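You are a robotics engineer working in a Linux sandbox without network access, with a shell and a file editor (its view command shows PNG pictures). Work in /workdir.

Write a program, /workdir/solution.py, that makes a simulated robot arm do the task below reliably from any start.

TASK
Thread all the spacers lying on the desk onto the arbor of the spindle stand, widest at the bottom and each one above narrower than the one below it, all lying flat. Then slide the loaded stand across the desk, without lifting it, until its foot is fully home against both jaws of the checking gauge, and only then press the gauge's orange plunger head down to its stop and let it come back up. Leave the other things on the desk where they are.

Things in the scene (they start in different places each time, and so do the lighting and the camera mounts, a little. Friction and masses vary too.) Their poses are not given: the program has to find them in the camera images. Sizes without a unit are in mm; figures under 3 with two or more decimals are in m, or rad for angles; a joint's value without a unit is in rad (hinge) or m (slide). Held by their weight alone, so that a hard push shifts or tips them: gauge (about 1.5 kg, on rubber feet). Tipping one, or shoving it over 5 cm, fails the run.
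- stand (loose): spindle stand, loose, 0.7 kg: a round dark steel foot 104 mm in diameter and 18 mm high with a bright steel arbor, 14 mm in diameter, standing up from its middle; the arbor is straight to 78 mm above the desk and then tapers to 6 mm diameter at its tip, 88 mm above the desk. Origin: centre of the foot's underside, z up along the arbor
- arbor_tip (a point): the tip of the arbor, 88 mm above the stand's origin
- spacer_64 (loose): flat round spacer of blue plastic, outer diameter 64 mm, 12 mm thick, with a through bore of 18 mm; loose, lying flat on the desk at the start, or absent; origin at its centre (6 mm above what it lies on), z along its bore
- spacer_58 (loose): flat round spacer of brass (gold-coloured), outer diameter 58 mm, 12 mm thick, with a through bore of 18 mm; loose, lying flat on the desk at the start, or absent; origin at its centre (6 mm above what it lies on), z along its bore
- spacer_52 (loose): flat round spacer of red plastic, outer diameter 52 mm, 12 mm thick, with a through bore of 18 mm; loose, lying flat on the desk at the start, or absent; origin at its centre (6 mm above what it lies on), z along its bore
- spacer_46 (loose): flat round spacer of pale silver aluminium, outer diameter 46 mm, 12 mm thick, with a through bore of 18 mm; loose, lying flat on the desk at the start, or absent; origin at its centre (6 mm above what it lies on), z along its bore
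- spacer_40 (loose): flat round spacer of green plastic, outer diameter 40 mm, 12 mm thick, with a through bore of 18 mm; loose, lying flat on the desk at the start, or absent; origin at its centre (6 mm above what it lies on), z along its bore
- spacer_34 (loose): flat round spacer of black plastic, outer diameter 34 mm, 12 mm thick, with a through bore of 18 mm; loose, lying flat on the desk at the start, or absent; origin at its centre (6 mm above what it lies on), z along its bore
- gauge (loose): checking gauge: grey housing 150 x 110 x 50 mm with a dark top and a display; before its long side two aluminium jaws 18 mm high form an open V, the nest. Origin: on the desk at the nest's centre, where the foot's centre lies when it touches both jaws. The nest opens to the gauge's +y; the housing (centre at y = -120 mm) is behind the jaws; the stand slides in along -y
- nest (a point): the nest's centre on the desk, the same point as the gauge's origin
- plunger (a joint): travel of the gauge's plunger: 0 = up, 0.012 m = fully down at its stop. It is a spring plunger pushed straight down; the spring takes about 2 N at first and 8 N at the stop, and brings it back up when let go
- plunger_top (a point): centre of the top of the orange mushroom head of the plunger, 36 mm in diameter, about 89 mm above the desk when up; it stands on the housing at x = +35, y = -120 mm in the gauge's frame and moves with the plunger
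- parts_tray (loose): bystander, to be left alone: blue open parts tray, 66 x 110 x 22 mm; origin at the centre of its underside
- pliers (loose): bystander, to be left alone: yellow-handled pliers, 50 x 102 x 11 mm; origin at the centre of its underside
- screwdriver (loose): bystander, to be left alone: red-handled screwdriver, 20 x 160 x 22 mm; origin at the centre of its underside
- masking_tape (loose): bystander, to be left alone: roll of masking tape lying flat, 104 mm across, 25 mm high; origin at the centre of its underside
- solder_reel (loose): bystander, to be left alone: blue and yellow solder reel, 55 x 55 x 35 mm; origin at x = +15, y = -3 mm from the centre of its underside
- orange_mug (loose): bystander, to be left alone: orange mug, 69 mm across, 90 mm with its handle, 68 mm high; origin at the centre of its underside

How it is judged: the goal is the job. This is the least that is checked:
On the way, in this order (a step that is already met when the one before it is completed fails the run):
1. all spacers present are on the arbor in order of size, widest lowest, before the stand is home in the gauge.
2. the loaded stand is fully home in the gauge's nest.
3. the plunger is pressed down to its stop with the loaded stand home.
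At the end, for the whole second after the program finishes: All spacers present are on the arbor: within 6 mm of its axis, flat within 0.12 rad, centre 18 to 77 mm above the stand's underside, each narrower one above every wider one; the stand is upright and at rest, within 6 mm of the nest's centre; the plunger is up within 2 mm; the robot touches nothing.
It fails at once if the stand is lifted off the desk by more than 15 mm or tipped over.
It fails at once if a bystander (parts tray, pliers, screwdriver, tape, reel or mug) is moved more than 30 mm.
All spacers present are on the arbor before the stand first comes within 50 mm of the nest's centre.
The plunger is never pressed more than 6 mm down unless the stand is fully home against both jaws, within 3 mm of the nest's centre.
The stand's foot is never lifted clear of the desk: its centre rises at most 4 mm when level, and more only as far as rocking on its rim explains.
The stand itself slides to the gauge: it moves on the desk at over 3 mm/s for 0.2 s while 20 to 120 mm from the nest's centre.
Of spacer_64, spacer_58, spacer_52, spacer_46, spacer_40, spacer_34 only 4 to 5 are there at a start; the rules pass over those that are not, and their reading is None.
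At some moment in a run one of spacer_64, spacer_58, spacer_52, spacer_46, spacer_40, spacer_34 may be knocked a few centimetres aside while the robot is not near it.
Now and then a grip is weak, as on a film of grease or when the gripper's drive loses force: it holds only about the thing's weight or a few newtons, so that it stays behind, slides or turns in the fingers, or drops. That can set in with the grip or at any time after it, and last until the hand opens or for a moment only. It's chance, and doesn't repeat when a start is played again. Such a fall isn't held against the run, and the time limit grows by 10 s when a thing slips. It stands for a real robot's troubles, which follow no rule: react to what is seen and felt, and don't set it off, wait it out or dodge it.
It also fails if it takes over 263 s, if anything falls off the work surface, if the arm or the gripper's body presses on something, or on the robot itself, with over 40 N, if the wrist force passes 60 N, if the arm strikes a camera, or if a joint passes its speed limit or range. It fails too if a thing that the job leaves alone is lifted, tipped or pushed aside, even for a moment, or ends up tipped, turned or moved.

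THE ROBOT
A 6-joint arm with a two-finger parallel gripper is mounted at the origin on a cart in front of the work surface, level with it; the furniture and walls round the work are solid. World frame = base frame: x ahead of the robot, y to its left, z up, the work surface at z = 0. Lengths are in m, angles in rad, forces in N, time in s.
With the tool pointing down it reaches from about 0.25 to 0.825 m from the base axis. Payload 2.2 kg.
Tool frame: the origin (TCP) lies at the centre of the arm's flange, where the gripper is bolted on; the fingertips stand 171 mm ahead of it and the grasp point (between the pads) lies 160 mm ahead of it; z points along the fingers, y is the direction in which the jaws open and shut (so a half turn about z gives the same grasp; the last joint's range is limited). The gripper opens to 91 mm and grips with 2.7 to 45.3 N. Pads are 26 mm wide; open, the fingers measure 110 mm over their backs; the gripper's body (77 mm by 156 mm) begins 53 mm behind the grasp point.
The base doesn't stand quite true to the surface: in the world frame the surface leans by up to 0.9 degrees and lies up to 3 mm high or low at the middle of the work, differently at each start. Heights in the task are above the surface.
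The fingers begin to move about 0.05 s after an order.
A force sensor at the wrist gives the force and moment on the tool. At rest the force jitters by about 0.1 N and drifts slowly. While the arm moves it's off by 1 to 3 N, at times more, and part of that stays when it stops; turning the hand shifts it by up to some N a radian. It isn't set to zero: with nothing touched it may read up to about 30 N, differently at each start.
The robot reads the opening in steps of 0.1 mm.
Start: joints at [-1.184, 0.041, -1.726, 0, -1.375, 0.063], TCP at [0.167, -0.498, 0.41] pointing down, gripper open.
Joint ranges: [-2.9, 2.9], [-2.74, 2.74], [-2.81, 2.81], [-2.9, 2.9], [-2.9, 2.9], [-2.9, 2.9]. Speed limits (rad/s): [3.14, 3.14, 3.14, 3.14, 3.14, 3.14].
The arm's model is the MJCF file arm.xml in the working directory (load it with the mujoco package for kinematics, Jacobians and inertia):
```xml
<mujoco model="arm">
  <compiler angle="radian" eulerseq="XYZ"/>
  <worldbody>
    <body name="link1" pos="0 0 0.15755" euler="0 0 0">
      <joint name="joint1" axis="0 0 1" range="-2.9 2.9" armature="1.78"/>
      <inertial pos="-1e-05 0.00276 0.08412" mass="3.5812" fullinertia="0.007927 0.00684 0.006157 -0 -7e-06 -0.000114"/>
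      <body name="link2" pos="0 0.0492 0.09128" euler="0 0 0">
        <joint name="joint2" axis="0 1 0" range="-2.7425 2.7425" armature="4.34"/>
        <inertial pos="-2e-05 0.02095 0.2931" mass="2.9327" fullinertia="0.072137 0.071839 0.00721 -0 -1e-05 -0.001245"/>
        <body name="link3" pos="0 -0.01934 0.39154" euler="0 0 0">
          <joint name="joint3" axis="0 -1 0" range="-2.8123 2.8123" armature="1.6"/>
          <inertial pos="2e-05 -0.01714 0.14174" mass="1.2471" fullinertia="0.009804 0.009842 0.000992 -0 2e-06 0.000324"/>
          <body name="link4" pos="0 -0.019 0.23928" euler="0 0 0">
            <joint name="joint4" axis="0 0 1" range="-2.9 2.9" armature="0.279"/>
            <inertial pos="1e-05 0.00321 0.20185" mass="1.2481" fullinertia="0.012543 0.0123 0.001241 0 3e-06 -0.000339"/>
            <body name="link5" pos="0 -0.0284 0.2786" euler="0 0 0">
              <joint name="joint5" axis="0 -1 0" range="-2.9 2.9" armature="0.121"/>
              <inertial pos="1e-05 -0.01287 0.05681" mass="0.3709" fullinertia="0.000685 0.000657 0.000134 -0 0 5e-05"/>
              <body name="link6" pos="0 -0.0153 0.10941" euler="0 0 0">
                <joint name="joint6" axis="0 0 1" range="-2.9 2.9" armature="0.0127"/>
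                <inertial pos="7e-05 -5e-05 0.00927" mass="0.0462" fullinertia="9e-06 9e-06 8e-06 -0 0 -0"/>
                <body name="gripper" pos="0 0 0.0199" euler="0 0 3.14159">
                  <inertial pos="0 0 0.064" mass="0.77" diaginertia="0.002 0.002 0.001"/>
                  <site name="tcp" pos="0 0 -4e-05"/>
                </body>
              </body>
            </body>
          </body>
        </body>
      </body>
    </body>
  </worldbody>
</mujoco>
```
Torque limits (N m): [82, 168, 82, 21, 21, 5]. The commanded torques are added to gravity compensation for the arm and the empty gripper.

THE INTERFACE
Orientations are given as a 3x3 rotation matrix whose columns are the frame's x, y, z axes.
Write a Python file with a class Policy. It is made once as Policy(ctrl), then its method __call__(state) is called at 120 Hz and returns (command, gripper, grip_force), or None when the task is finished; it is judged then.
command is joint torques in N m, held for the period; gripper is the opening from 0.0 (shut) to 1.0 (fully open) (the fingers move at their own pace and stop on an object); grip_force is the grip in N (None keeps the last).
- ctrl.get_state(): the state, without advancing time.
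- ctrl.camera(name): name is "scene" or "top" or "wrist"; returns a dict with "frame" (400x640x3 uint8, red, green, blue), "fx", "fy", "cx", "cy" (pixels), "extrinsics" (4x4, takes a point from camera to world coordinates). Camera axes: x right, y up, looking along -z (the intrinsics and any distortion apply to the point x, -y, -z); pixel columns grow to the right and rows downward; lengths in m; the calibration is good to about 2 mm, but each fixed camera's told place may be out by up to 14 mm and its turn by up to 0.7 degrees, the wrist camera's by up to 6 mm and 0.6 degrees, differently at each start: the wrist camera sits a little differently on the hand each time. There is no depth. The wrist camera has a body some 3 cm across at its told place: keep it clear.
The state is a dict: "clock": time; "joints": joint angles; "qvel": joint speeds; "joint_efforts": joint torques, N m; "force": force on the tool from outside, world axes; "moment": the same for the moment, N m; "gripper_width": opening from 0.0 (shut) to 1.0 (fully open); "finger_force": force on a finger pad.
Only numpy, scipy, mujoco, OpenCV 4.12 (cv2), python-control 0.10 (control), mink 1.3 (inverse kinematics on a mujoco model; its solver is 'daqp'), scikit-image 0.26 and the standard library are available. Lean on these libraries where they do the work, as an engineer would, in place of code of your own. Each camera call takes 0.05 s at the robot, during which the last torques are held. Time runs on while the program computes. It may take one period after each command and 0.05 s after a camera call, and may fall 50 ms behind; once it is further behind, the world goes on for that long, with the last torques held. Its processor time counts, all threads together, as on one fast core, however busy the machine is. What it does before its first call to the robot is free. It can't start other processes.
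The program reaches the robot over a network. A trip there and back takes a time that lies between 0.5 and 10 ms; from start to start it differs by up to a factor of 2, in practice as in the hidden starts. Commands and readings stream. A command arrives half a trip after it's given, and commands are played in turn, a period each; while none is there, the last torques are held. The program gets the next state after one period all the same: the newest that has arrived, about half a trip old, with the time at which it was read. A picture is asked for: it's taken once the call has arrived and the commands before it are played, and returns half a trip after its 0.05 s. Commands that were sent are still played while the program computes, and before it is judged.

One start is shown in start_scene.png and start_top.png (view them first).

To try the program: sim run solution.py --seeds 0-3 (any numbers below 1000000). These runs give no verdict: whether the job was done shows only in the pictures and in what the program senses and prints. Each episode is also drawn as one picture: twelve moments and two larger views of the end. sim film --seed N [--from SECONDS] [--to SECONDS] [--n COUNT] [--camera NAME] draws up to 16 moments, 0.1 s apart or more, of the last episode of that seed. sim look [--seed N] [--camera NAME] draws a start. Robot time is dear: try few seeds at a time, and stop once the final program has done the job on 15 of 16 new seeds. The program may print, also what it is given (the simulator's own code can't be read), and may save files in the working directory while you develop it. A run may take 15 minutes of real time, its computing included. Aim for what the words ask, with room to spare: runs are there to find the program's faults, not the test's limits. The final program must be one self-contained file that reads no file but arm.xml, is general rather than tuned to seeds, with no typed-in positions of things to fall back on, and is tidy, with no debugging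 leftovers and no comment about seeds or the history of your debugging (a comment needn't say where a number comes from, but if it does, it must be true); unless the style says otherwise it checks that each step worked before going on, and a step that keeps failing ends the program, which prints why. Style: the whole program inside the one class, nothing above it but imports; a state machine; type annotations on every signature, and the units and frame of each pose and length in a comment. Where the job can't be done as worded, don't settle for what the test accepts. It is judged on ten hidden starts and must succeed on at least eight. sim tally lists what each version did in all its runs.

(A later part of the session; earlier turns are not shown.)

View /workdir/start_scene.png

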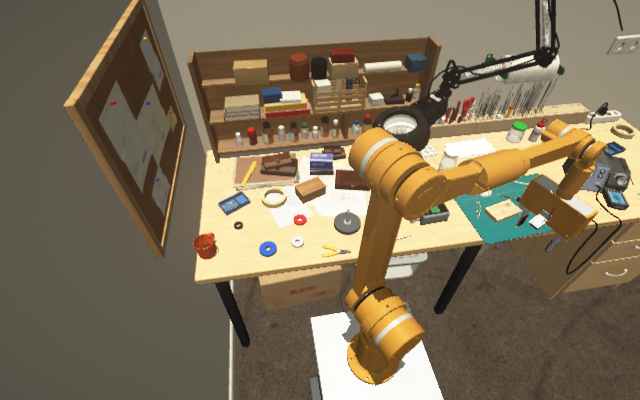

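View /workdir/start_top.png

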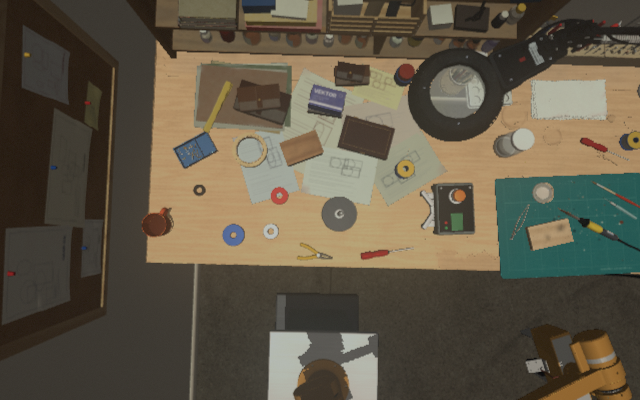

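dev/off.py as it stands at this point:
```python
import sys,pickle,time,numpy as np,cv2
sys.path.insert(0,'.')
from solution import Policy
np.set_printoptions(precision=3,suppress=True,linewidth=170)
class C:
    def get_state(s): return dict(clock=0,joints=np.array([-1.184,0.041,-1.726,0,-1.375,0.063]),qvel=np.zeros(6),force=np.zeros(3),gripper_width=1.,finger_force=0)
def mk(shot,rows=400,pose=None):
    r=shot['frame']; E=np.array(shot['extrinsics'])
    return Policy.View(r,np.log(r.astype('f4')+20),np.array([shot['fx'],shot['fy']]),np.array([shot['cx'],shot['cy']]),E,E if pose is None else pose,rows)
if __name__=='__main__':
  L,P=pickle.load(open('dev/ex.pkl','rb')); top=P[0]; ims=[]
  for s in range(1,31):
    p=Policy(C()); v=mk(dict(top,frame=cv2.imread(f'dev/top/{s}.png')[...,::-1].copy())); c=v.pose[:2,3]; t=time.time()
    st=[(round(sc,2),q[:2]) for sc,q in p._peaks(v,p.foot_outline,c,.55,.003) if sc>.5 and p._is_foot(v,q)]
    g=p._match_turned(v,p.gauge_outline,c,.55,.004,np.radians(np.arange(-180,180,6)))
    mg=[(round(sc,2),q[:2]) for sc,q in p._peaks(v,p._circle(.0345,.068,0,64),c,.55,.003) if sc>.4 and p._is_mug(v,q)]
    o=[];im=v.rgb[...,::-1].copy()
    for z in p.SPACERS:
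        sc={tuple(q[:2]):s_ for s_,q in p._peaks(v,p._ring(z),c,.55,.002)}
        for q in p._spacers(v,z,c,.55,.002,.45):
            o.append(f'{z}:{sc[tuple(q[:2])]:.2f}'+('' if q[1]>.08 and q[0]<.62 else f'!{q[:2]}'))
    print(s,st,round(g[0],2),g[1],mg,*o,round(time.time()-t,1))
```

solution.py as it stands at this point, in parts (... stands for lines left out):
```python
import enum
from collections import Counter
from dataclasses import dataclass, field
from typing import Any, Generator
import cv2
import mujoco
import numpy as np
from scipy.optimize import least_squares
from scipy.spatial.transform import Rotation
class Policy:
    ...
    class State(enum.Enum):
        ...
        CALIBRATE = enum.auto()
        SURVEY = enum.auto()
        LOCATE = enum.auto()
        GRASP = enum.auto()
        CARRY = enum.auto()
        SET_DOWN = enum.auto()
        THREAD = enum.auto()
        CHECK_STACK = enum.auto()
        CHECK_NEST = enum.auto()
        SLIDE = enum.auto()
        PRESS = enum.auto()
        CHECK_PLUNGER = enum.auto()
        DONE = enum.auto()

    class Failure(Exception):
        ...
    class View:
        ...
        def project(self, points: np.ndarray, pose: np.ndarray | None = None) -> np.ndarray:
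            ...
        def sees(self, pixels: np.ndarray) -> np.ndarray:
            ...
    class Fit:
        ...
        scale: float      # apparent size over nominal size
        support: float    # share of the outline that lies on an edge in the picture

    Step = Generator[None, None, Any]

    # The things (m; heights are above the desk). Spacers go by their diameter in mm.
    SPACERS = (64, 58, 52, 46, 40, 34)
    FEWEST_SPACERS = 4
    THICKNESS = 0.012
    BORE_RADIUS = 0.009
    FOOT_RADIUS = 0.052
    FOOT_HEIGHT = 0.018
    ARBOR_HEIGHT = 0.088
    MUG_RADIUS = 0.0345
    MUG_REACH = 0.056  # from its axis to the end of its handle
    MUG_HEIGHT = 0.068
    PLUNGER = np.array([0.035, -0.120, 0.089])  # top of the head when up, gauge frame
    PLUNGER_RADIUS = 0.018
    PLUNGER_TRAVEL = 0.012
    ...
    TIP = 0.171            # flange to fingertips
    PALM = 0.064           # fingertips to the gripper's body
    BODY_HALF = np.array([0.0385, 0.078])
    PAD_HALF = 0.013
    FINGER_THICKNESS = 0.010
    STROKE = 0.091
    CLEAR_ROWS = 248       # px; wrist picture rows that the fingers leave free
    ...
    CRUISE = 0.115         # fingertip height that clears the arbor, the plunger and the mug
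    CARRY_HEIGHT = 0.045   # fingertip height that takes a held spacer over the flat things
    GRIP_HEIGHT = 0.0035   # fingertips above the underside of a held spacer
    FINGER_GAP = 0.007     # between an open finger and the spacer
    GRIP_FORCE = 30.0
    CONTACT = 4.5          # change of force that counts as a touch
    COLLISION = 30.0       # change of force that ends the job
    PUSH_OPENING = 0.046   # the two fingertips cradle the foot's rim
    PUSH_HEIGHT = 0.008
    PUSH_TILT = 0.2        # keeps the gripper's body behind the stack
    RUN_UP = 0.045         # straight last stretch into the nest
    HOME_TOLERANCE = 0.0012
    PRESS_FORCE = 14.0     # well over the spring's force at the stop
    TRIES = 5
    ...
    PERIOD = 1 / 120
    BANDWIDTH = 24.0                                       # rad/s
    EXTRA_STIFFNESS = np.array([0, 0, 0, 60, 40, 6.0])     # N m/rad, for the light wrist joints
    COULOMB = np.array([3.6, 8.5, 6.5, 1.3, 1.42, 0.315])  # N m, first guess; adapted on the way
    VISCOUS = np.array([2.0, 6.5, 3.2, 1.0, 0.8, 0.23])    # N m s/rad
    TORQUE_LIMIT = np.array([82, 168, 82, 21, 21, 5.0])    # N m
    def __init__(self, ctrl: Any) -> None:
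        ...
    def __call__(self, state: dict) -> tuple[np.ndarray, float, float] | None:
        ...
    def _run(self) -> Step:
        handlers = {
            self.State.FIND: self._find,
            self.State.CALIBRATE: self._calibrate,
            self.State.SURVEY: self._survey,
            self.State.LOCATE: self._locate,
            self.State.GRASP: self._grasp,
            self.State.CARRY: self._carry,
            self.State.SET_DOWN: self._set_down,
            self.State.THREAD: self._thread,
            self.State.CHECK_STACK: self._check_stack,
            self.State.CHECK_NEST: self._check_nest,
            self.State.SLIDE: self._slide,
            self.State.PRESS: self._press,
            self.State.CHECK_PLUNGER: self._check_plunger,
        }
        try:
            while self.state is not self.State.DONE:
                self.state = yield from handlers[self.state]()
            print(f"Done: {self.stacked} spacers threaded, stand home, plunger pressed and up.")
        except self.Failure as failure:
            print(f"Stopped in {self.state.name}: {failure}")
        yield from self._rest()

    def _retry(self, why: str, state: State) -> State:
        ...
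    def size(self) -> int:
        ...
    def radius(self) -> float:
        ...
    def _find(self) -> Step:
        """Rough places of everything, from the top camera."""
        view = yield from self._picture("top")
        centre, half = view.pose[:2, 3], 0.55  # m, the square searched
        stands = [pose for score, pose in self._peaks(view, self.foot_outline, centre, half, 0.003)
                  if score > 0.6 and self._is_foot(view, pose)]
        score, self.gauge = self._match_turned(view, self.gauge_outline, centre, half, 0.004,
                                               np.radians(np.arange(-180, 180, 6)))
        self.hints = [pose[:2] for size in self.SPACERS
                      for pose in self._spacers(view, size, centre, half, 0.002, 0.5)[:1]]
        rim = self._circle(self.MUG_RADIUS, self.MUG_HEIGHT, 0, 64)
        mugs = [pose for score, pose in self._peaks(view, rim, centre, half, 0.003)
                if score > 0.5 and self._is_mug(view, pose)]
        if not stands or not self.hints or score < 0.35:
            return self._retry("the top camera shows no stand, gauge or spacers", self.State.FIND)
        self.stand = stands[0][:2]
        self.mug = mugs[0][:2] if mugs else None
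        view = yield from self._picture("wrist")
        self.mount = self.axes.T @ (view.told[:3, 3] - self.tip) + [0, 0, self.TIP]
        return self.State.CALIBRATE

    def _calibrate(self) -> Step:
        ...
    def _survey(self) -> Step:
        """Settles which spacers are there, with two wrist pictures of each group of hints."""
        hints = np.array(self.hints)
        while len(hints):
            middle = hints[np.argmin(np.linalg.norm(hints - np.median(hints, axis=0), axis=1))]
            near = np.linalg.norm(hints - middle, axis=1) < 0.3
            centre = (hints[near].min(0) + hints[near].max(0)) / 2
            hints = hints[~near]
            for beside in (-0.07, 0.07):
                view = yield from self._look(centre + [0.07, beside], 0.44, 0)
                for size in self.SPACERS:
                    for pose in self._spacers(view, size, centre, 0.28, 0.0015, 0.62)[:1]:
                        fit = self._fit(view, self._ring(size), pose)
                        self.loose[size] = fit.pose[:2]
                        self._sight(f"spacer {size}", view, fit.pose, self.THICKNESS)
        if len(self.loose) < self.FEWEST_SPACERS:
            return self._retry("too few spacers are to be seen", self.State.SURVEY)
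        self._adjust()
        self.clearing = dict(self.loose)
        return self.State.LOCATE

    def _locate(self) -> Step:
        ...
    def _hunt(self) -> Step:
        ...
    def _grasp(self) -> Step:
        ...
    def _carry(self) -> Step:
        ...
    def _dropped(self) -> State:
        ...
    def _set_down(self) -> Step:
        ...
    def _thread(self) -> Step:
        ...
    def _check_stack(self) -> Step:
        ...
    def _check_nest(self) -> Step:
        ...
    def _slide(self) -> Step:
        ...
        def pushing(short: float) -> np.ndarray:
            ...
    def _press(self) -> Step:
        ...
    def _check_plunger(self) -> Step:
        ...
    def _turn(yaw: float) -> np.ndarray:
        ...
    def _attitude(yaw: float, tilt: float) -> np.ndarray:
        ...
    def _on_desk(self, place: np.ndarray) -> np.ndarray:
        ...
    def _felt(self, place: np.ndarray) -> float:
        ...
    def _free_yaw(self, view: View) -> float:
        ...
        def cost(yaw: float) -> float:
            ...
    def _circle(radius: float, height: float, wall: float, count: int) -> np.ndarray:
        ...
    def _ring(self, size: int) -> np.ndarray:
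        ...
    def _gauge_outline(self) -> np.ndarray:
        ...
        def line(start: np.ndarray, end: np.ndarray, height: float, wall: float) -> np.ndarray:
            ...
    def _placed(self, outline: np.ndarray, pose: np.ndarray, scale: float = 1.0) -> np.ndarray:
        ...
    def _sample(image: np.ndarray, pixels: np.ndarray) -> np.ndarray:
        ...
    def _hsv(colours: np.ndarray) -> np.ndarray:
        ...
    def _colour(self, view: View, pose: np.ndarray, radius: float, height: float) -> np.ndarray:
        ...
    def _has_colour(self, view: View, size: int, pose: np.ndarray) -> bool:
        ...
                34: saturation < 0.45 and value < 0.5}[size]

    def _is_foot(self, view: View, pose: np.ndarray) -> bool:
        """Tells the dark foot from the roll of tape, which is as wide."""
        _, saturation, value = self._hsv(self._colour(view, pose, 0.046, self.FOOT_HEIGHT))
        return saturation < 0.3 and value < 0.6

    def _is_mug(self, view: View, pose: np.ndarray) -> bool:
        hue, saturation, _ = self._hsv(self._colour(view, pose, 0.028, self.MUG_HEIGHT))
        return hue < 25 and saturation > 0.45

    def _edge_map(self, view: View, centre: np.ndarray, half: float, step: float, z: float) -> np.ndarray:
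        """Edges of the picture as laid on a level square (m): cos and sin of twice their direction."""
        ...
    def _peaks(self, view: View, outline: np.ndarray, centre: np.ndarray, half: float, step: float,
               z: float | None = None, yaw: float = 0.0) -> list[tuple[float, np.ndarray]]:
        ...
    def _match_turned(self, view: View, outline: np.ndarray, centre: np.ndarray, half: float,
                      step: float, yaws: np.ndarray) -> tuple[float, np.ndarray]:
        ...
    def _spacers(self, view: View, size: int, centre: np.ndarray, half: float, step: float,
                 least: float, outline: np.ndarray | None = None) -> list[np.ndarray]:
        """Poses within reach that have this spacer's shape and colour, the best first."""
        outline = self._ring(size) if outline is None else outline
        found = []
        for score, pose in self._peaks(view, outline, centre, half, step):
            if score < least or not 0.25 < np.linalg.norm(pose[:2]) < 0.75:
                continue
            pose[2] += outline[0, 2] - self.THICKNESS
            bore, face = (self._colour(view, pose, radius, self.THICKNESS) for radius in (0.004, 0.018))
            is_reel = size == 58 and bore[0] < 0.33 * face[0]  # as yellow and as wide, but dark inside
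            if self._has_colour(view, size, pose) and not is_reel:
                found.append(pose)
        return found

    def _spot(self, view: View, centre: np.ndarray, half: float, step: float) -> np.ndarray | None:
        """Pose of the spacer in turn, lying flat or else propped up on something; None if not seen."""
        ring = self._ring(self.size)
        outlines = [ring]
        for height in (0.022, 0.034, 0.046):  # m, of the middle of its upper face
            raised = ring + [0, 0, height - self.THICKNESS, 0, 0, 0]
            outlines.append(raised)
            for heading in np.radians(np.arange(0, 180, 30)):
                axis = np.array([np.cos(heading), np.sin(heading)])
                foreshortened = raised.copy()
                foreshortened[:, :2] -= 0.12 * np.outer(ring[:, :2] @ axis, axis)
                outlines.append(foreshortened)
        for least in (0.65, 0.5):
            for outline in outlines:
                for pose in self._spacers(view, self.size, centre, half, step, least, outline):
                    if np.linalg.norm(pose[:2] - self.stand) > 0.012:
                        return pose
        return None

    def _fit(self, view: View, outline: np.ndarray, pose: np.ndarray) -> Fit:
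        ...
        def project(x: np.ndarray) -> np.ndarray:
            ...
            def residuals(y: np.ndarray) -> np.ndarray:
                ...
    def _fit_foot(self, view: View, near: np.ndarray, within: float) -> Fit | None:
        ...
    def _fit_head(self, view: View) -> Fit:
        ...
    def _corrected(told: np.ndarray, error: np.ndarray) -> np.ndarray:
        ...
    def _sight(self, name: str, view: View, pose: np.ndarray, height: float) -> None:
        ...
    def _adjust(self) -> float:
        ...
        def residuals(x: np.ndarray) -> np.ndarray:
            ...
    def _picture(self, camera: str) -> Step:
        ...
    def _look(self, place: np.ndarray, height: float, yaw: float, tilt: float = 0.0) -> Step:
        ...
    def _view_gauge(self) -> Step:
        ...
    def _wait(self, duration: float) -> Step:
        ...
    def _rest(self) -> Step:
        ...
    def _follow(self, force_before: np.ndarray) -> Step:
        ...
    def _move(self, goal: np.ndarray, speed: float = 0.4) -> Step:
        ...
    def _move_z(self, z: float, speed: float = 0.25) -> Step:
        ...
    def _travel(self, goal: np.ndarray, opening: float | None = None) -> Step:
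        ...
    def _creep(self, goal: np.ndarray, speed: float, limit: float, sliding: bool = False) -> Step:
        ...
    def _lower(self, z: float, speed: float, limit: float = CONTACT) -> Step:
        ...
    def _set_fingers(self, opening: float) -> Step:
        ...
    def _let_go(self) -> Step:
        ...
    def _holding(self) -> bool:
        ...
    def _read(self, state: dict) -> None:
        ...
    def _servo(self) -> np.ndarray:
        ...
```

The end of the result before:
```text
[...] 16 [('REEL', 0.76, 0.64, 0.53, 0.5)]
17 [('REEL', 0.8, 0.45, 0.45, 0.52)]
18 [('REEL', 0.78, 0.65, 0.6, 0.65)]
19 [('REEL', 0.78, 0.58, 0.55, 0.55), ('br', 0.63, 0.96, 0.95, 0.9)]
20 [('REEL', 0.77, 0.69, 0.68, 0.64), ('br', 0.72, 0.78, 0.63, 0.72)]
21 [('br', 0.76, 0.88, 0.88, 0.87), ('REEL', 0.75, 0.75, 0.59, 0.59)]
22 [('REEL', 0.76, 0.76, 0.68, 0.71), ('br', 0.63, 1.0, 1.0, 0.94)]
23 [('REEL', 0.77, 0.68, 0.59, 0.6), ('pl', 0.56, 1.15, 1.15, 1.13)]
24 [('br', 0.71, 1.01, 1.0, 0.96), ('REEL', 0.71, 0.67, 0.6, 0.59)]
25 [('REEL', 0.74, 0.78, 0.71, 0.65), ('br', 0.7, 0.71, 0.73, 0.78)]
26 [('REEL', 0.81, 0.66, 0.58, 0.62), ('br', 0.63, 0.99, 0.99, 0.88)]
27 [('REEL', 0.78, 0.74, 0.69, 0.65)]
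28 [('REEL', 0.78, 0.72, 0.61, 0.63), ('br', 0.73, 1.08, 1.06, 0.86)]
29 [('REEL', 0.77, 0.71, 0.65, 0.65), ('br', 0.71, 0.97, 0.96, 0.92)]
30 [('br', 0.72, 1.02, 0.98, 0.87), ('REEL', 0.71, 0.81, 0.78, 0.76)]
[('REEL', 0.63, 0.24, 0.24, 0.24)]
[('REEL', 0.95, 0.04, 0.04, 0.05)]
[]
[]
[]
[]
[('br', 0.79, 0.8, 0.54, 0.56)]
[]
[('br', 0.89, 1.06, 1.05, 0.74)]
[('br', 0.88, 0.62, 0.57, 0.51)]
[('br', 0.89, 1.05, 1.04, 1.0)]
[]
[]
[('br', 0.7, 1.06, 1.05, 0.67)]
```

```bash
cd /workdir; python - <<'E'
s=open('solution.py').read()
def rep(a,b):
    global s
    assert s.count(a)==1,(s.count(a),a); s=s.replace(a,b)
rep('''        self.hints = [pose[:2] for size in self.SPACERS
                      for pose in self._spacers(view, size, centre, half, 0.002, 0.5)[:1]]
''','''        if not stands or score < 0.5:
            return self._retry("the top camera does not show the stand and the gauge", self.State.FIND)
        self.stand = stands[0][:2]
        found = {size: [pose[:2] for pose in self._spacers(view, size, centre, half, 0.002, 0.58)]
                 for size in self.SPACERS}
        # From this far the solder reel passes for the brass spacer, so that counts only near others.
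        others = [places[0] for size, places in found.items() if places and size != self.BRASS]
        if not others:
            return self._retry("the top camera shows no spacers", self.State.FIND)
        self.hints = others + [place for place in found[self.BRASS]
                               if np.linalg.norm(place - np.median(others, axis=0)) < 0.3]
''')
rep('''        if not stands or not self.hints or score < 0.35:
            return self._retry("the top camera shows no stand, gauge or spacers", self.State.FIND)
        self.stand = stands[0][:2]
''','')
rep("    FEWEST_SPACERS = 4\n","    BRASS = 58\n    FEWEST_SPACERS = 4\n")
rep('''            for beside in (-0.07, 0.07):
                view = yield from self._look(centre + [0.07, beside], 0.44, 0)''','''            for offset in ([0.10, -0.07], [0.05, 0.07]):  # m, of the camera
                view = yield from self._look(centre + offset, 0.44, 0)''')
rep('''        found = []
        for score, pose in self._peaks(view, outline, centre, half, step):
            if score < least or not 0.25 < np.linalg.norm(pose[:2]) < 0.75:
                continue
            pose[2] += outline[0, 2] - self.THICKNESS
            bore, face = (self._colour(view, pose, radius, self.THICKNESS) for radius in (0.004, 0.018))
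            is_reel = size == 58 and bore[0] < 0.33 * face[0]  # as yellow and as wide, but dark inside
            if self._has_colour(view, size, pose) and not is_reel:
                found.append(pose)
        return found
''','''        housing = self.gauge[:2] + self._turn(self.gauge[3]) @ [0, self.PLUNGER[1]]
        found = []
        for score, pose in self._peaks(view, outline, centre, half, step):
            pose[2] += outline[0, 2] - self.THICKNESS
            if (score > least and 0.25 < np.linalg.norm(pose[:2]) < 0.75
                    and np.linalg.norm(pose[:2] - self.stand) > 0.012
                    and np.linalg.norm(pose[:2] - housing) > 0.08
                    and self._has_colour(view, size, pose)
                    and not (size == self.BRASS and self._is_reel(view, pose))):
                found.append(pose)
        return found
''')
rep('''                for pose in self._spacers(view, self.size, centre, half, step, least, outline):
                    if np.linalg.norm(pose[:2] - self.stand) > 0.012:
                        return pose
''','''                found = self._spacers(view, self.size, centre, half, step, least, outline)
                if found:
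                    return found[0]
''')
rep('''    def _is_mug(''','''    def _is_reel(self, view: View, pose: np.ndarray) -> bool:
        """Tells the reel's yellow top from the brass spacer by the blue rim all round it."""
        rim = self._circle(self.BRASS / 2000, self.THICKNESS, 0, 32)
        points = np.stack([self._placed(rim, pose, scale) for scale in np.arange(0.9, 1.15, 0.02)])
        hue, saturation, _ = self._hsv(self._sample(view.rgb, view.project(points))).T
        return np.mean(((200 < hue) & (hue < 260) & (saturation > 0.35)).any(1)) > 0.4

    def _is_mug(''')
open('solution.py','w').write(s)
E
cat > dev/tail.py <<'E'

import pickle as _pk, time as _tm, os as _os
np.set_printoptions(precision=4,suppress=True,linewidth=170)
_Base=Policy
class Policy(_Base):
    def __init__(s,ctrl):
        s.L=[];s.P=[];s.prev=None;s.F=[]
        super().__init__(ctrl)
    def _picture(s,c):
        v=yield from super()._picture(c); s.P.append(dict(t=s.clock,state=s.state.name,rgb=v.rgb,focal=v.focal,centre=v.centre,told=v.told,pose=v.pose,tip=s.tip.copy(),fits=[],plane=s.plane.copy(),stand=s.stand.copy(),gauge=s.gauge.copy(),feel=s.feel)); return v
    def _fit(s,v,o,p):
        f=super()._fit(v,o,p); s.P[-1]['fits'].append(v.project(s._placed(o,f.pose,f.scale)))
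        s.F.append(f'[n{len(o)} r{np.hypot(*o[0,:2])*2e3:.0f} {f.pose[0]*1e3:.1f},{f.pose[1]*1e3:.1f} s{f.scale:.3f} q{f.support:.2f}]'); return f
    def _spacers(s,v,size,c,h,st,least,o=None):
        r=super()._spacers(v,size,c,h,st,least,o)
        if r and s.state.name!='FIND':
            sc=[a for a,q in s._peaks(v,s._ring(size) if o is None else o,c,h,st) if np.allclose(q[:2],r[0][:2])]; s.F.append(f'<{size}:{sc[0]:.2f}>')
        return r
    def __call__(s,st):
        r=super().__call__(st)
        s.L.append(np.r_[s.clock,s.target,s.tip,st['force'],s.width,st['finger_force'],s.state.value,s.coulomb,st['joints']])
        if s.state is not s.prev or r is None:
            n=s.prev.name if s.prev else ''
            x={'CALIBRATE':lambda:f'err {s.mount_error*1e3} plane {s.plane*1e3}','SURVEY':lambda:f'err {s.mount_error*1e3} plane {s.plane*1e3}','LOCATE':lambda:f'yaw {s.grasp_yaw:.2f} lean {s.leaning}',
               'GRASP':lambda:f'w {s.width*1e3:.1f} dz {(s.tip[2]-s._felt(s.tip[:2]))*1e3-3.5:.1f} ff {st["finger_force"]:.1f}','CARRY':lambda:f'held {s.held*1e3}','THREAD':lambda:f'z {(s.tip[2]-s._felt(s.stand))*1e3:.1f}',
               'CHECK_STACK':lambda:f'feel {s.feel*1e3:.1f}','CHECK_NEST':lambda:f'rel {(s.stand-s.gauge[:2])@s._turn(s.gauge[3])*1e3} yaw {s.gauge[3]:.4f}','SLIDE':lambda:f'rel {(s.stand-s.gauge[:2])@s._turn(s.gauge[3])*1e3}'}.get(n,lambda:'')()
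            if VERBOSE: print(f'{s.clock:.1f} {n} {x}',*s.F)
            s.log=getattr(s,'log',[])+[f'{s.clock:.1f} {n} {x} '+' '.join(s.F)]
            s.F=[]; s.prev=s.state
        if r is None:
            name=f'dev/runs/{len(_os.listdir("dev/runs")):03d}_{int(abs(s.P[0]["told"][0,3])*1e6)}.pkl'; _pk.dump((np.array(s.L),s.P,s.log),open(name,'wb')); print(name,s.coulomb/s.COULOMB)
        return r
E
cat > dev/go.sh <<'E'
#!/bin/bash
cd /workdir; mkdir -p dev/runs
(cat solution.py; echo "VERBOSE=${2:-1}"; cat dev/tail.py; cat ${3:-/dev/null}) > dev/logged.py
sim run dev/logged.py --seeds $1
E
chmod +x dev/go.sh; time dev/go.sh 1
```

```text
seed 1: ran (141.55 s, 1.75 s of it while the program computed)
  peaks (forces smoothed over 0.04 s; joint_speed as a share of its limit): {'wrist_N': 15.78, 'joint_speed': 0.85}
  printed:
    0.0  
    1.3 FIND 
    11.4 CALIBRATE err [ 2.9845  1.1851 -0.2944  3.5451 -1.9646 -3.3686] plane [-3.1368 -0.0193  0.0425] [n96 r104 521.0,-25.6 s0.991 q1.00] [n96 r104 520.5,-26.1 s0.991 q0.95] [n96 r104 516.2,-24.0 s0.994 q0.97] [n96 r104 514.0,-29.4 s0.988 q0.94] [n96 r104 515.7,-25.3 s0.988 q1.00] [n96 r104 516.3,-25.1 s0.989 q1.00]
    14.2 SURVEY err [ 3.3843  1.2799 -0.2972  3.3462 -0.6363 -2.7578] plane [-1.5223 -3.5661 -2.4628] <64:0.95> [n96 r64 540.3,383.7 s0.992 q0.74] <58:0.86> [n96 r58 441.1,136.0 s1.000 q0.97] <52:0.78> [n96 r52 429.0,366.0 s1.038 q0.67] <40:0.95> [n96 r40 435.0,268.9 s0.986 q0.85] <34:0.97> [n96 r34 564.1,266.5 s0.970 q1.00] <64:0.97> [n96 r64 540.0,384.0 s0.987 q1.00] <58:0.86> [n96 r58 440.8,134.9 s0.990 q0.95] <52:0.93> [n96 r52 429.1,367.3 s0.988 q1.00] <40:0.96> [n96 r40 434.9,268.9 s0.992 q0.97] <34:0.96> [n96 r34 563.8,267.0 s0.980 q0.99]
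    15.4 LOCATE yaw -0.35 lean False <64:0.97> [n96 r64 539.9,384.1 s0.993 q1.00]
    19.3 GRASP w 63.6 dz 3.9 ff 30.0
    22.8 CARRY held [ 0.8762 -0.49  ] [n96 r64 524.3,74.6 s0.975 q0.79]
    28.1 THREAD z 27.6
    29.5 CHECK_STACK feel 3.4 [n96 r104 518.1,-28.9 s1.000 q1.00] [n64 r64 517.4,-28.2 s0.995 q1.00]
    30.6 LOCATE yaw 0.00 lean False <58:0.90> [n96 r58 441.5,135.9 s1.005 q0.89]
    34.7 GRASP w 56.1 dz 0.8 ff 30.0
    36.1 CARRY held [-1.305  -0.6052] [n96 r58 474.1,62.2 s0.999 q0.71]
    41.1 THREAD z 35.0
    42.4 CHECK_STACK feel 4.1 [n96 r104 518.0,-28.8 s0.998 q1.00] [n64 r58 519.4,-28.2 s0.990 q1.00]
    44.9 s: spacer 52 has moved; trying again
    46.1 LOCATE yaw 0.70 lean False <52:0.81> <52:0.97> [n96 r52 389.4,426.7 s0.992 q1.00]
    50.5 GRASP w 50.1 dz 0.5 ff 30.0
    54.7 CARRY held [-0.4512 -1.1466] [n96 r52 491.2,64.4 s0.998 q0.70]
    59.3 THREAD z 47.1
    60.6 CHECK_STACK feel 3.8 [n96 r104 518.1,-28.7 s1.001 q0.99] [n64 r52 519.3,-26.9 s0.995 q0.98]
    62.9 LOCATE yaw 0.00 lean False <40:0.95> [n96 r40 435.1,268.7 s0.989 q0.99]
    67.1 GRASP w 38.9 dz -0.3 ff 30.0
    69.8 CARRY held [-1.5735 -0.7237] [n96 r40 492.1,59.4 s0.989 q0.69]
    74.0 THREAD z 59.0
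    75.2 CHECK_STACK feel 3.8 [n96 r104 518.1,-28.8 s1.000 q1.00] [n64 r40 520.0,-27.9 s0.987 q1.00]
    77.2 LOCATE yaw 0.00 lean False <34:0.96> [n96 r34 564.0,266.8 s0.983 q1.00]
    81.5 GRASP w 32.0 dz -0.4 ff 30.0
    84.1 CARRY held [-1.1878 -0.4777] [n96 r34 530.5,58.6 s0.981 q0.73]
    88.0 THREAD z 70.9
    89.2 CHECK_STACK feel 3.7 [n96 r104 518.1,-28.8 s1.000 q1.00] [n64 r34 519.5,-28.6 s1.011 q0.89]
    90.6 CHECK_NEST rel [ 40.1963 200.845 ] yaw 0.1843 [n362 r365 515.4,-233.7 s1.005 q0.95]
    100.9 SLIDE rel [-0.1981 45.3774]
    103.9 CHECK_NEST rel [ 0.1971 47.6228] yaw 0.1841 [n362 r365 515.4,-233.8 s1.004 q0.95] [n96 r104 506.9,-186.9 s0.999 q1.00]
    113.2 SLIDE rel [ 0.2237 -1.0077]
    116.0 CHECK_NEST rel [0.1892 1.4029] yaw 0.1848 [n362 r365 515.3,-233.8 s1.005 q0.96] [n96 r104 515.2,-232.4 s0.998 q0.91]
    122.9 SLIDE rel [-0.1646 -1.0661]
    125.7 CHECK_NEST rel [0.3209 1.0369] yaw 0.1845 [n362 r365 515.3,-233.8 s1.005 q0.94] [n96 r104 515.5,-232.7 s0.999 q0.90] [n64 r36 572.5,-344.1 s0.969 q1.00]
    136.3 PRESS 
    Done: 5 spacers threaded, stand home, plunger pressed and up.
    140.1 CHECK_PLUNGER  [n362 r365 515.3,-233.8 s1.004 q0.94] [n96 r104 515.5,-232.6 s0.998 q0.89] [n64 r36 572.5,-344.1 s0.968 q0.97]
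    140.2 DONE 
    dev/runs/000_475826.pkl [1.1579 1.4548 1.1327 1.0004 1.0535 0.9302]
seed 1 drawn, picture: /workdir/pics/film_3_1.png
1 run

real	4m2.887s
user	0m0.041s
sys	0m0.007s
```

```bash
cd /workdir; cat > dev/tr.py <<'E'
import pickle,sys,glob,numpy as np,cv2,matplotlib; matplotlib.use('Agg'); import matplotlib.pyplot as plt
L,P,log=pickle.load(open(glob.glob(f'dev/runs/{int(sys.argv[1]):03d}*')[0],'rb'))
t=L[:,0]; f,a=plt.subplots(5,1,figsize=(20,15))
a[0].plot(t,(L[:,1:4]-L[:,6:9])*1e3);a[0].set_ylim(-3,3);a[1].plot(t,L[:,9:12]-L[0,9:12]);a[2].plot(t[1:],np.diff(L[:,21:27],axis=0)/np.diff(t)[:,None]);a[2].legend('123456')
k=L[:,14]>=10;a[3].plot(t[k],L[k,9:12]-L[0,9:12]); a[4].plot(t,L[:,12]*1e3,t,L[:,13],t,L[:,8]*1e3);a[4].set_ylim(-5,130)
for x in a:x.grid()
plt.tight_layout();plt.savefig('m.png',dpi=95)
E
cat > dev/pv.py <<'E'
import pickle,sys,glob,numpy as np,cv2
L,P,log=pickle.load(open(glob.glob(f'dev/runs/{int(sys.argv[1]):03d}*')[0],'rb'))
t0,t1=float(sys.argv[2]),float(sys.argv[3]); sc=float(sys.argv[4]); st=sys.argv[5:] ; ims=[]
for p in P:
    if t0<=p['t']<=t1 and (not st or p['state'] in st):
        im=cv2.resize(p['rgb'][...,::-1],None,fx=sc,fy=sc,interpolation=cv2.INTER_CUBIC)
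        for f in p['fits']:
            for u in f: cv2.circle(im,tuple(np.round((u+.5)*sc-.5).astype(int)),int(sc>1.5),(255,0,255),-1)
        cv2.putText(im,f"{p['t']:.1f} {p['state']}",(5,20),0,.6,(255,255,255),2); ims.append(im)
n=max(1,int(3/sc)); 
while len(ims)%n: ims.append(ims[0]*0)
cv2.imwrite('m2.png',np.vstack([np.hstack(ims[i:i+n]) for i in range(0,len(ims),n)]))
E
python dev/tr.py 0; python dev/pv.py 0 125 126 3
```

View /workdir/m.png

View /workdir/m2.png

View /workdir/pics/film_3_1.png

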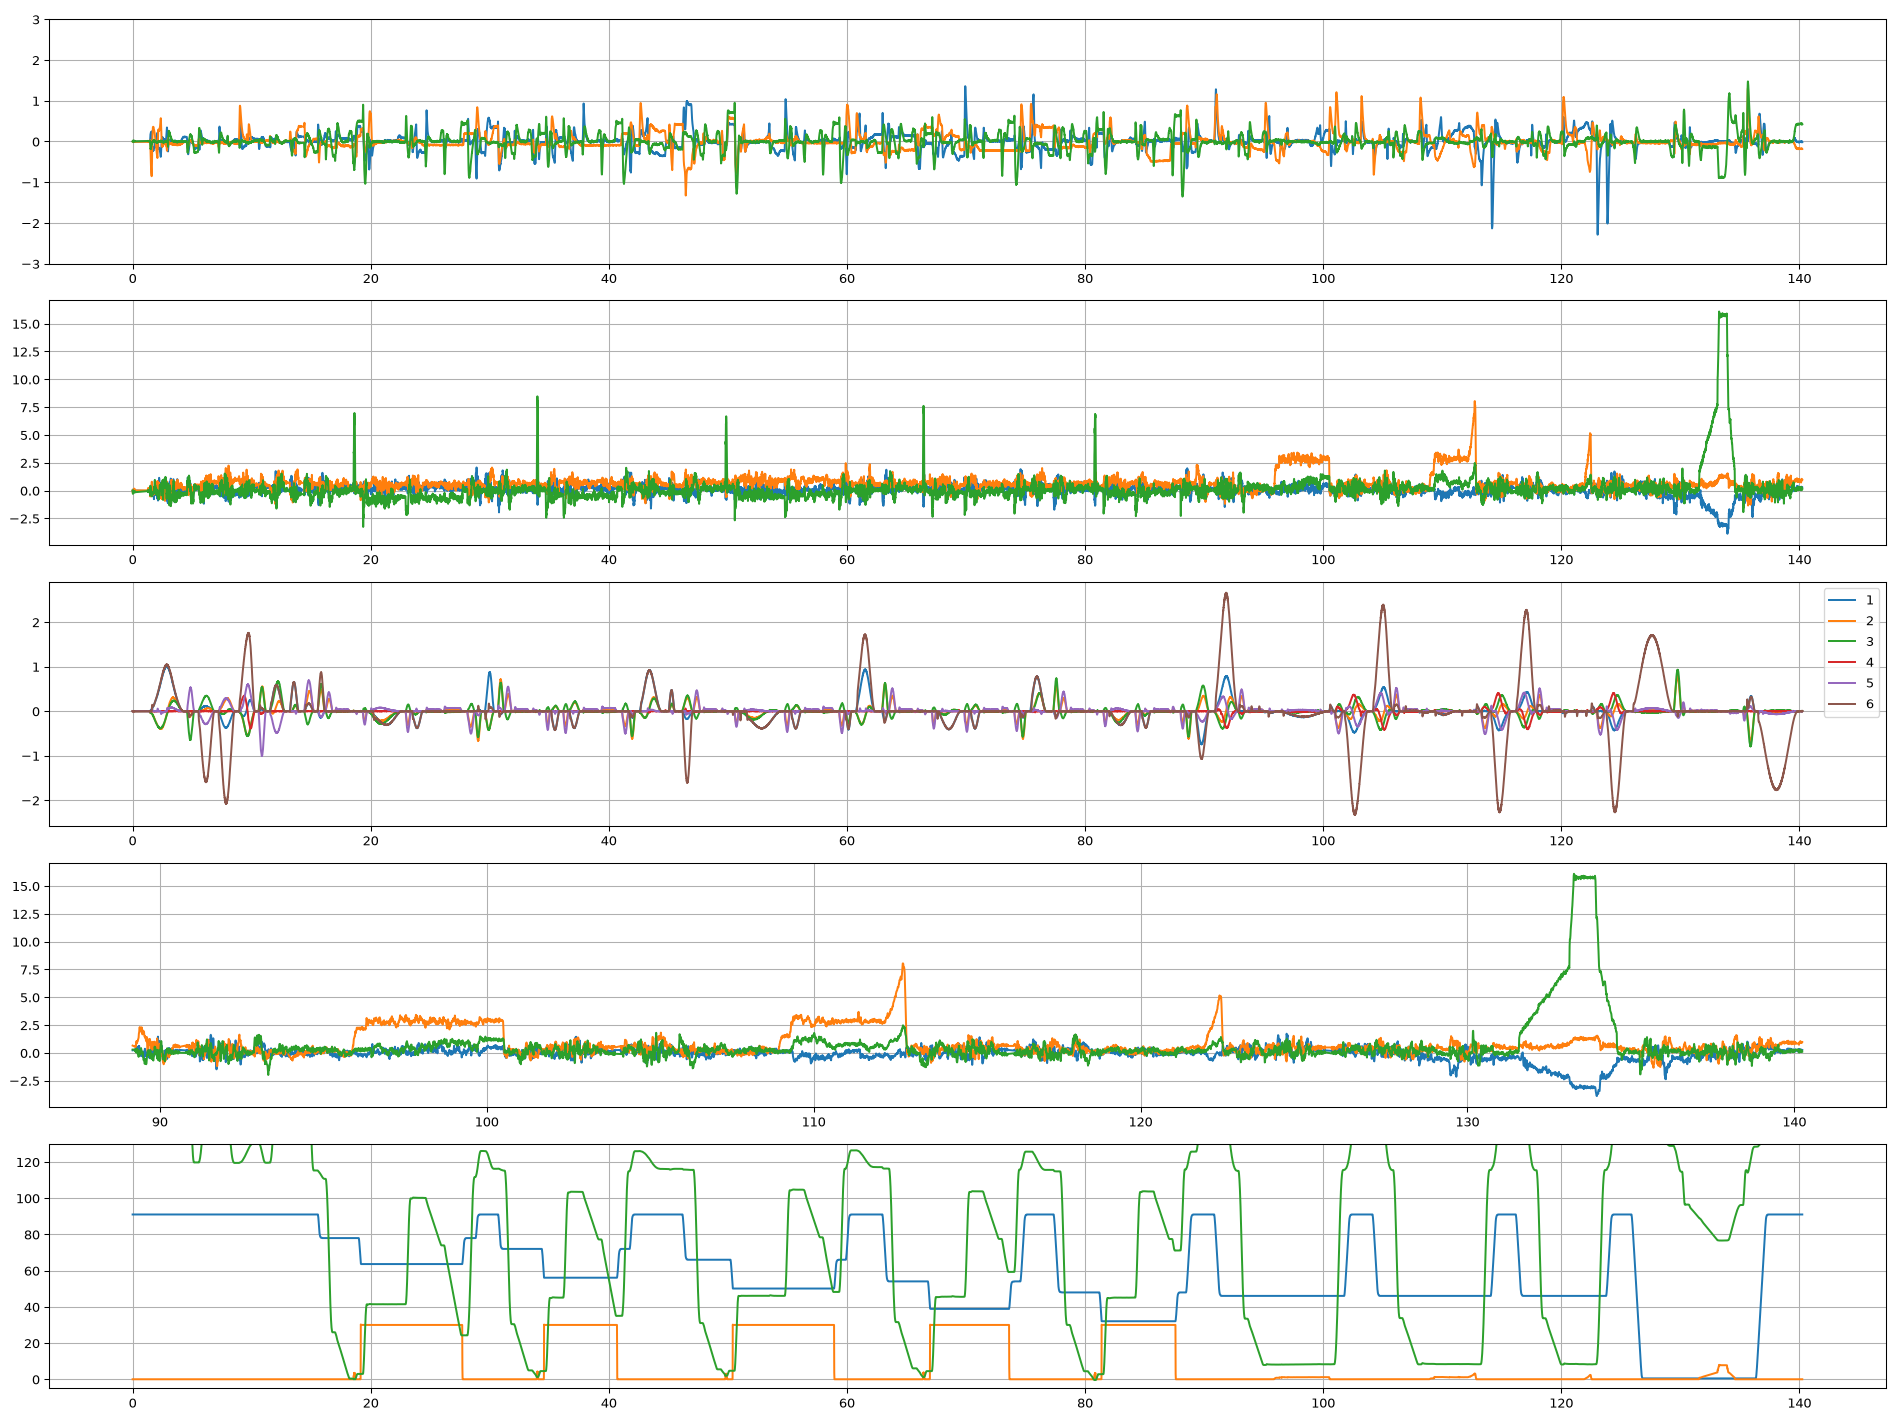

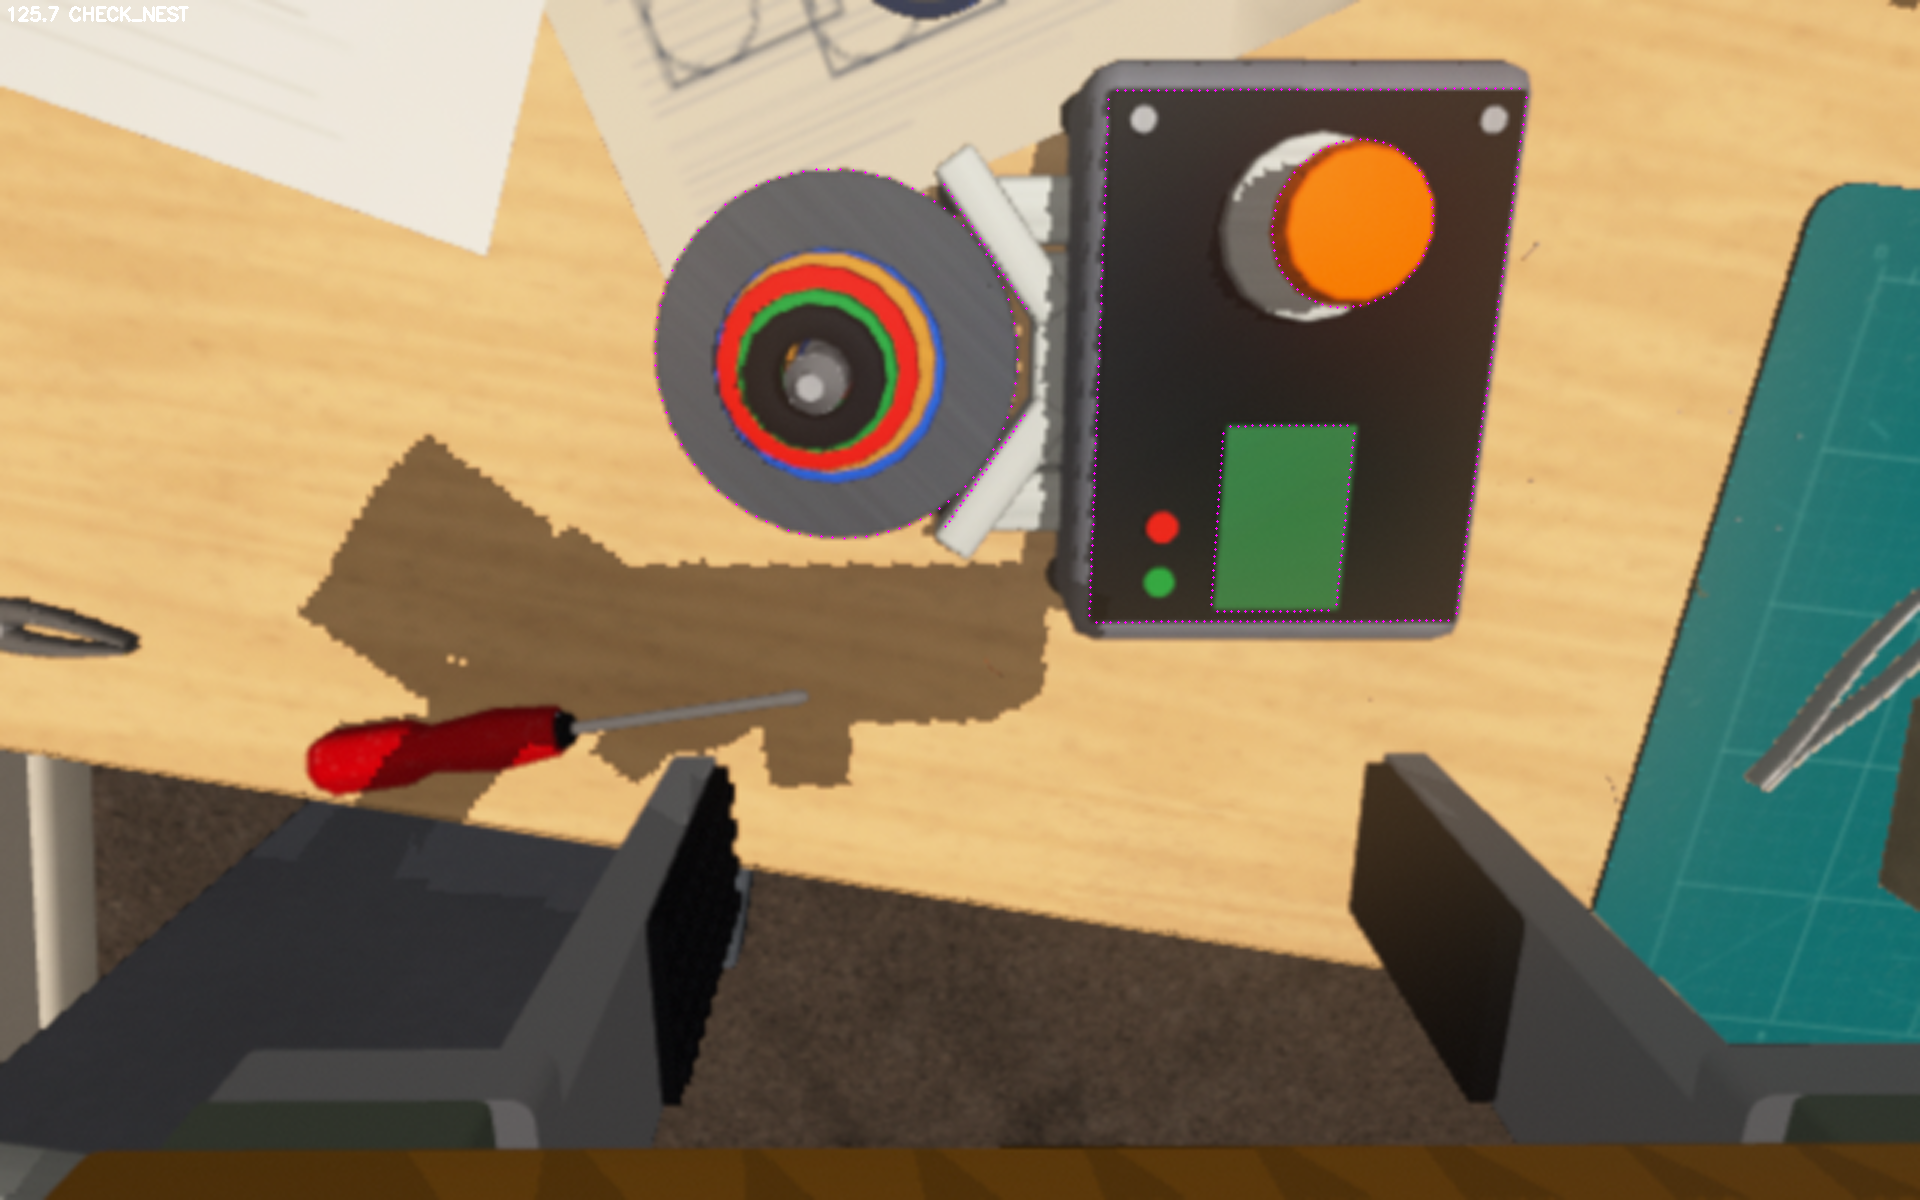

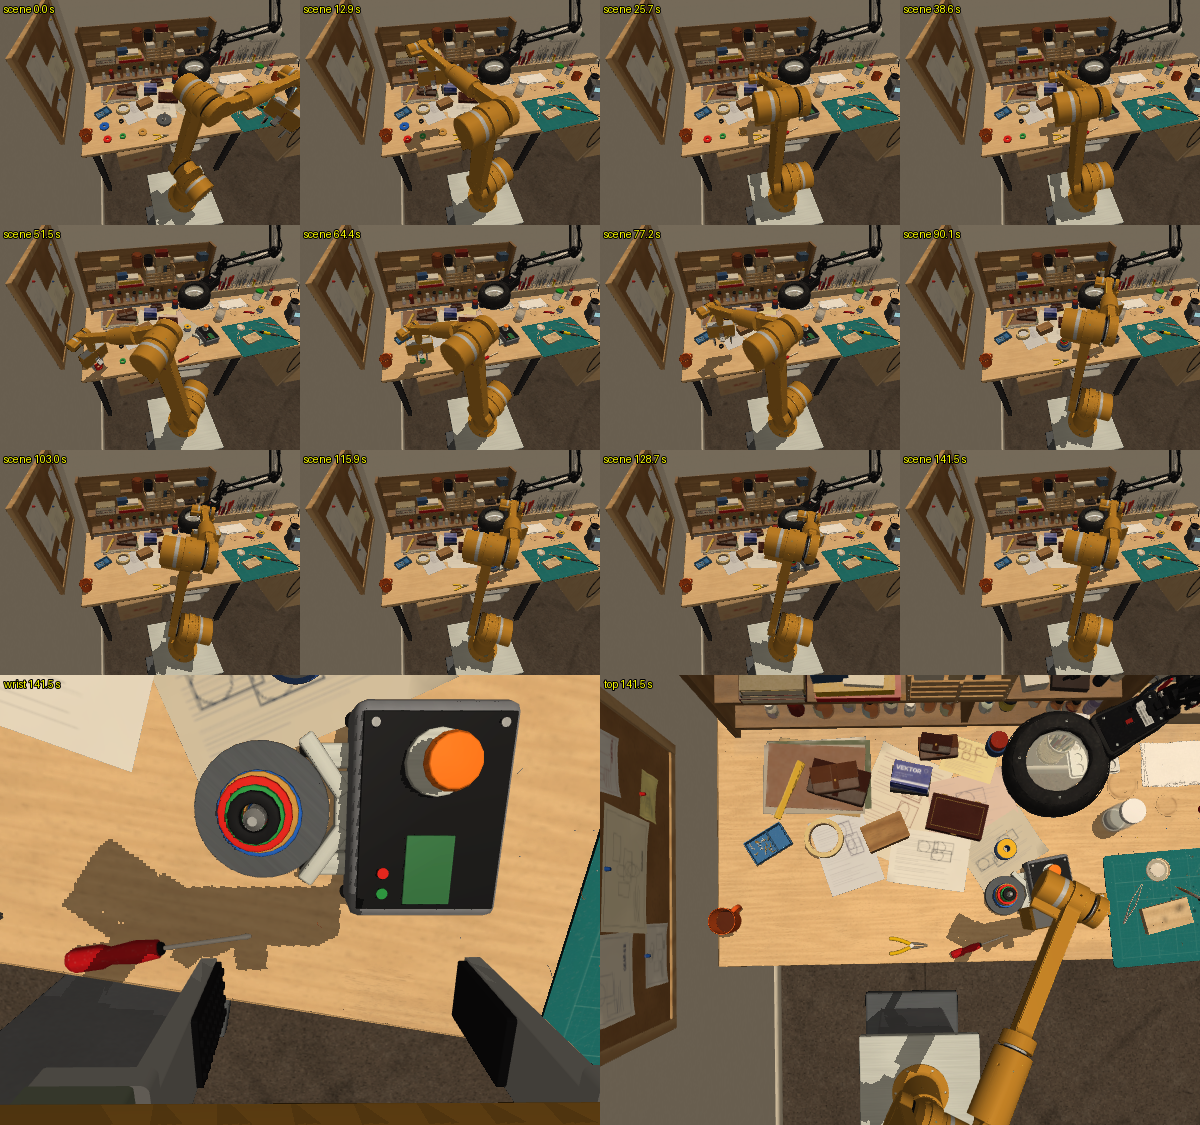

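```bash
cd /workdir; cat > dev/off3.py <<'E'
import sys,glob; sys.path.insert(0,'dev')
from off import *
L,P=pickle.load(open('dev/ex.pkl','rb'))
for w in P[2:]:
    E=w['extrinsics']; print(1e3*w['R'].T@(E[:3,3]-w['p']), 1e3*(w['R'].T@E[:3,:3])[:,2])
L,P,log=pickle.load(open(glob.glob('dev/runs/000*')[0],'rb'))
p=Policy(C())
for q in P:
    if q['state']=='CHECK_NEST':
        v=Policy.View(q['rgb'],np.log(q['rgb'].astype('f4')+20),q['focal'],q['centre'],q['told'],q['pose'],248)
        g=np.r_[.5154,-.2337,q['plane']@[1,.515,-.234],.1843]
        for dz in(0,.002,.004):
          o=p.gauge_outline; gg=g+[0,0,dz,0]; f=p._fit(v,o,gg); r=[]
          for sub in (o[o[:,2]<.03],o[:234],o[234:318]):
            c=sub[:,:2].mean(0); s2=sub.copy(); s2[:,:2]-=c; g2=f.pose.copy(); g2[:2]+=p._turn(g2[3])@c
            h=p._fit(v,s2,g2); r+=[((h.pose-f.pose)[:2]@p._turn(g[3]))*1e3,round(h.scale,3)]
          print(q['t'],dz,f.pose*1e3,round(f.scale,4),*r)
E
OMP_NUM_THREADS=1 python dev/off3.py
```

```text
[  81.991  -19.063 -150.542] [ 298.105    0.636 -954.533]
[  81.99   -19.057 -150.546] [ 298.127    0.662 -954.526]
[  82.003  -19.061 -150.55 ] [ 298.103    0.625 -954.534]
[  81.991  -19.049 -150.523] [ 298.127    0.613 -954.526]
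[  81.991  -19.053 -150.534] [ 298.133    0.611 -954.524]
[  81.99   -19.052 -150.519] [ 298.133    0.62  -954.524]
[  81.997  -19.055 -150.526] [ 298.115    0.634 -954.53 ]
[  81.991  -19.053 -150.532] [ 298.119    0.61  -954.529]
[  81.994  -19.054 -150.529] [ 298.117    0.636 -954.529]
[  81.99   -19.044 -150.523] [ 298.137    0.628 -954.523]
[  81.994  -19.05  -150.537] [ 298.116    0.641 -954.529]
[  81.988  -19.061 -150.529] [ 298.122    0.625 -954.528]
[  81.982  -19.061 -150.519] [ 298.144    0.641 -954.521]
[  81.988  -19.05  -150.523] [ 298.137    0.632 -954.523]
90.6083 0 [ 515.398 -233.654   -3.499  184.251] 1.0054 [744.185 479.334] 1.0 [  -0.074 -120.545] 1.006 [ -39.06  -121.425] 1.007
90.6083 0.002 [ 515.626 -233.798   -1.499  184.352] 0.9987 [  0.002 -41.449] 1.0 [  -0.058 -119.743] 0.999 [ -38.797 -120.615] 1.0
90.6083 0.004 [ 515.856 -233.942    0.501  184.428] 0.992 [  0.005 -41.449] 1.0 [  -0.047 -118.939] 0.993 [ -38.523 -119.798] 0.993
103.925 0 [ 515.419 -233.779   -3.499  184.151] 1.0044 [1028.074  678.176] 1.0 [  -0.089 -120.428] 1.005 [ -39.088 -121.285] 1.007
103.925 0.002 [ 515.662 -233.931   -1.499  184.135] 0.9977 [1013.221  667.77 ] 1.0 [  -0.091 -119.62 ] 0.998 [ -38.825 -120.462] 1.001
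103.925 0.004 [ 515.909 -234.077    0.501  184.079] 0.991 [ -0.009 -41.449] 1.0 [  -0.096 -118.817] 0.992 [ -38.425 -119.658] 0.994
115.9583 0 [ 515.32  -233.773   -3.499  184.811] 1.0046 [1020.99   674.175] 1.0 [  -0.004 -120.463] 1.005 [ -39.017 -121.316] 1.007
115.9583 0.002 [ 515.566 -233.919   -1.499  184.768] 0.9979 [1032.775  682.406] 1.0 [  -0.008 -119.658] 0.998 [ -38.694 -120.514] 1.001
115.9583 0.004 [ 515.816 -234.072    0.501  184.709] 0.9911 [920.816 603.825] 1.0 [  -0.018 -118.843] 0.992 [ -38.475 -119.697] 0.995
125.65 0 [ 515.335 -233.756   -3.499  184.595] 1.0047 [1004.725  662.446] 1.0 [  -0.037 -120.477] 1.005 [ -39.045 -121.341] 1.007
125.65 0.002 [ 515.579 -233.904   -1.499  184.567] 0.998 [1024.385  676.22 ] 1.0 [  -0.039 -119.673] 0.999 [ -38.749 -120.528] 1.001
125.65 0.004 [ 515.827 -234.053    0.501  184.501] 0.9912 [1013.362  668.341] 1.0 [  -0.045 -118.866] 0.992 [ -38.457 -119.722] 0.995
```

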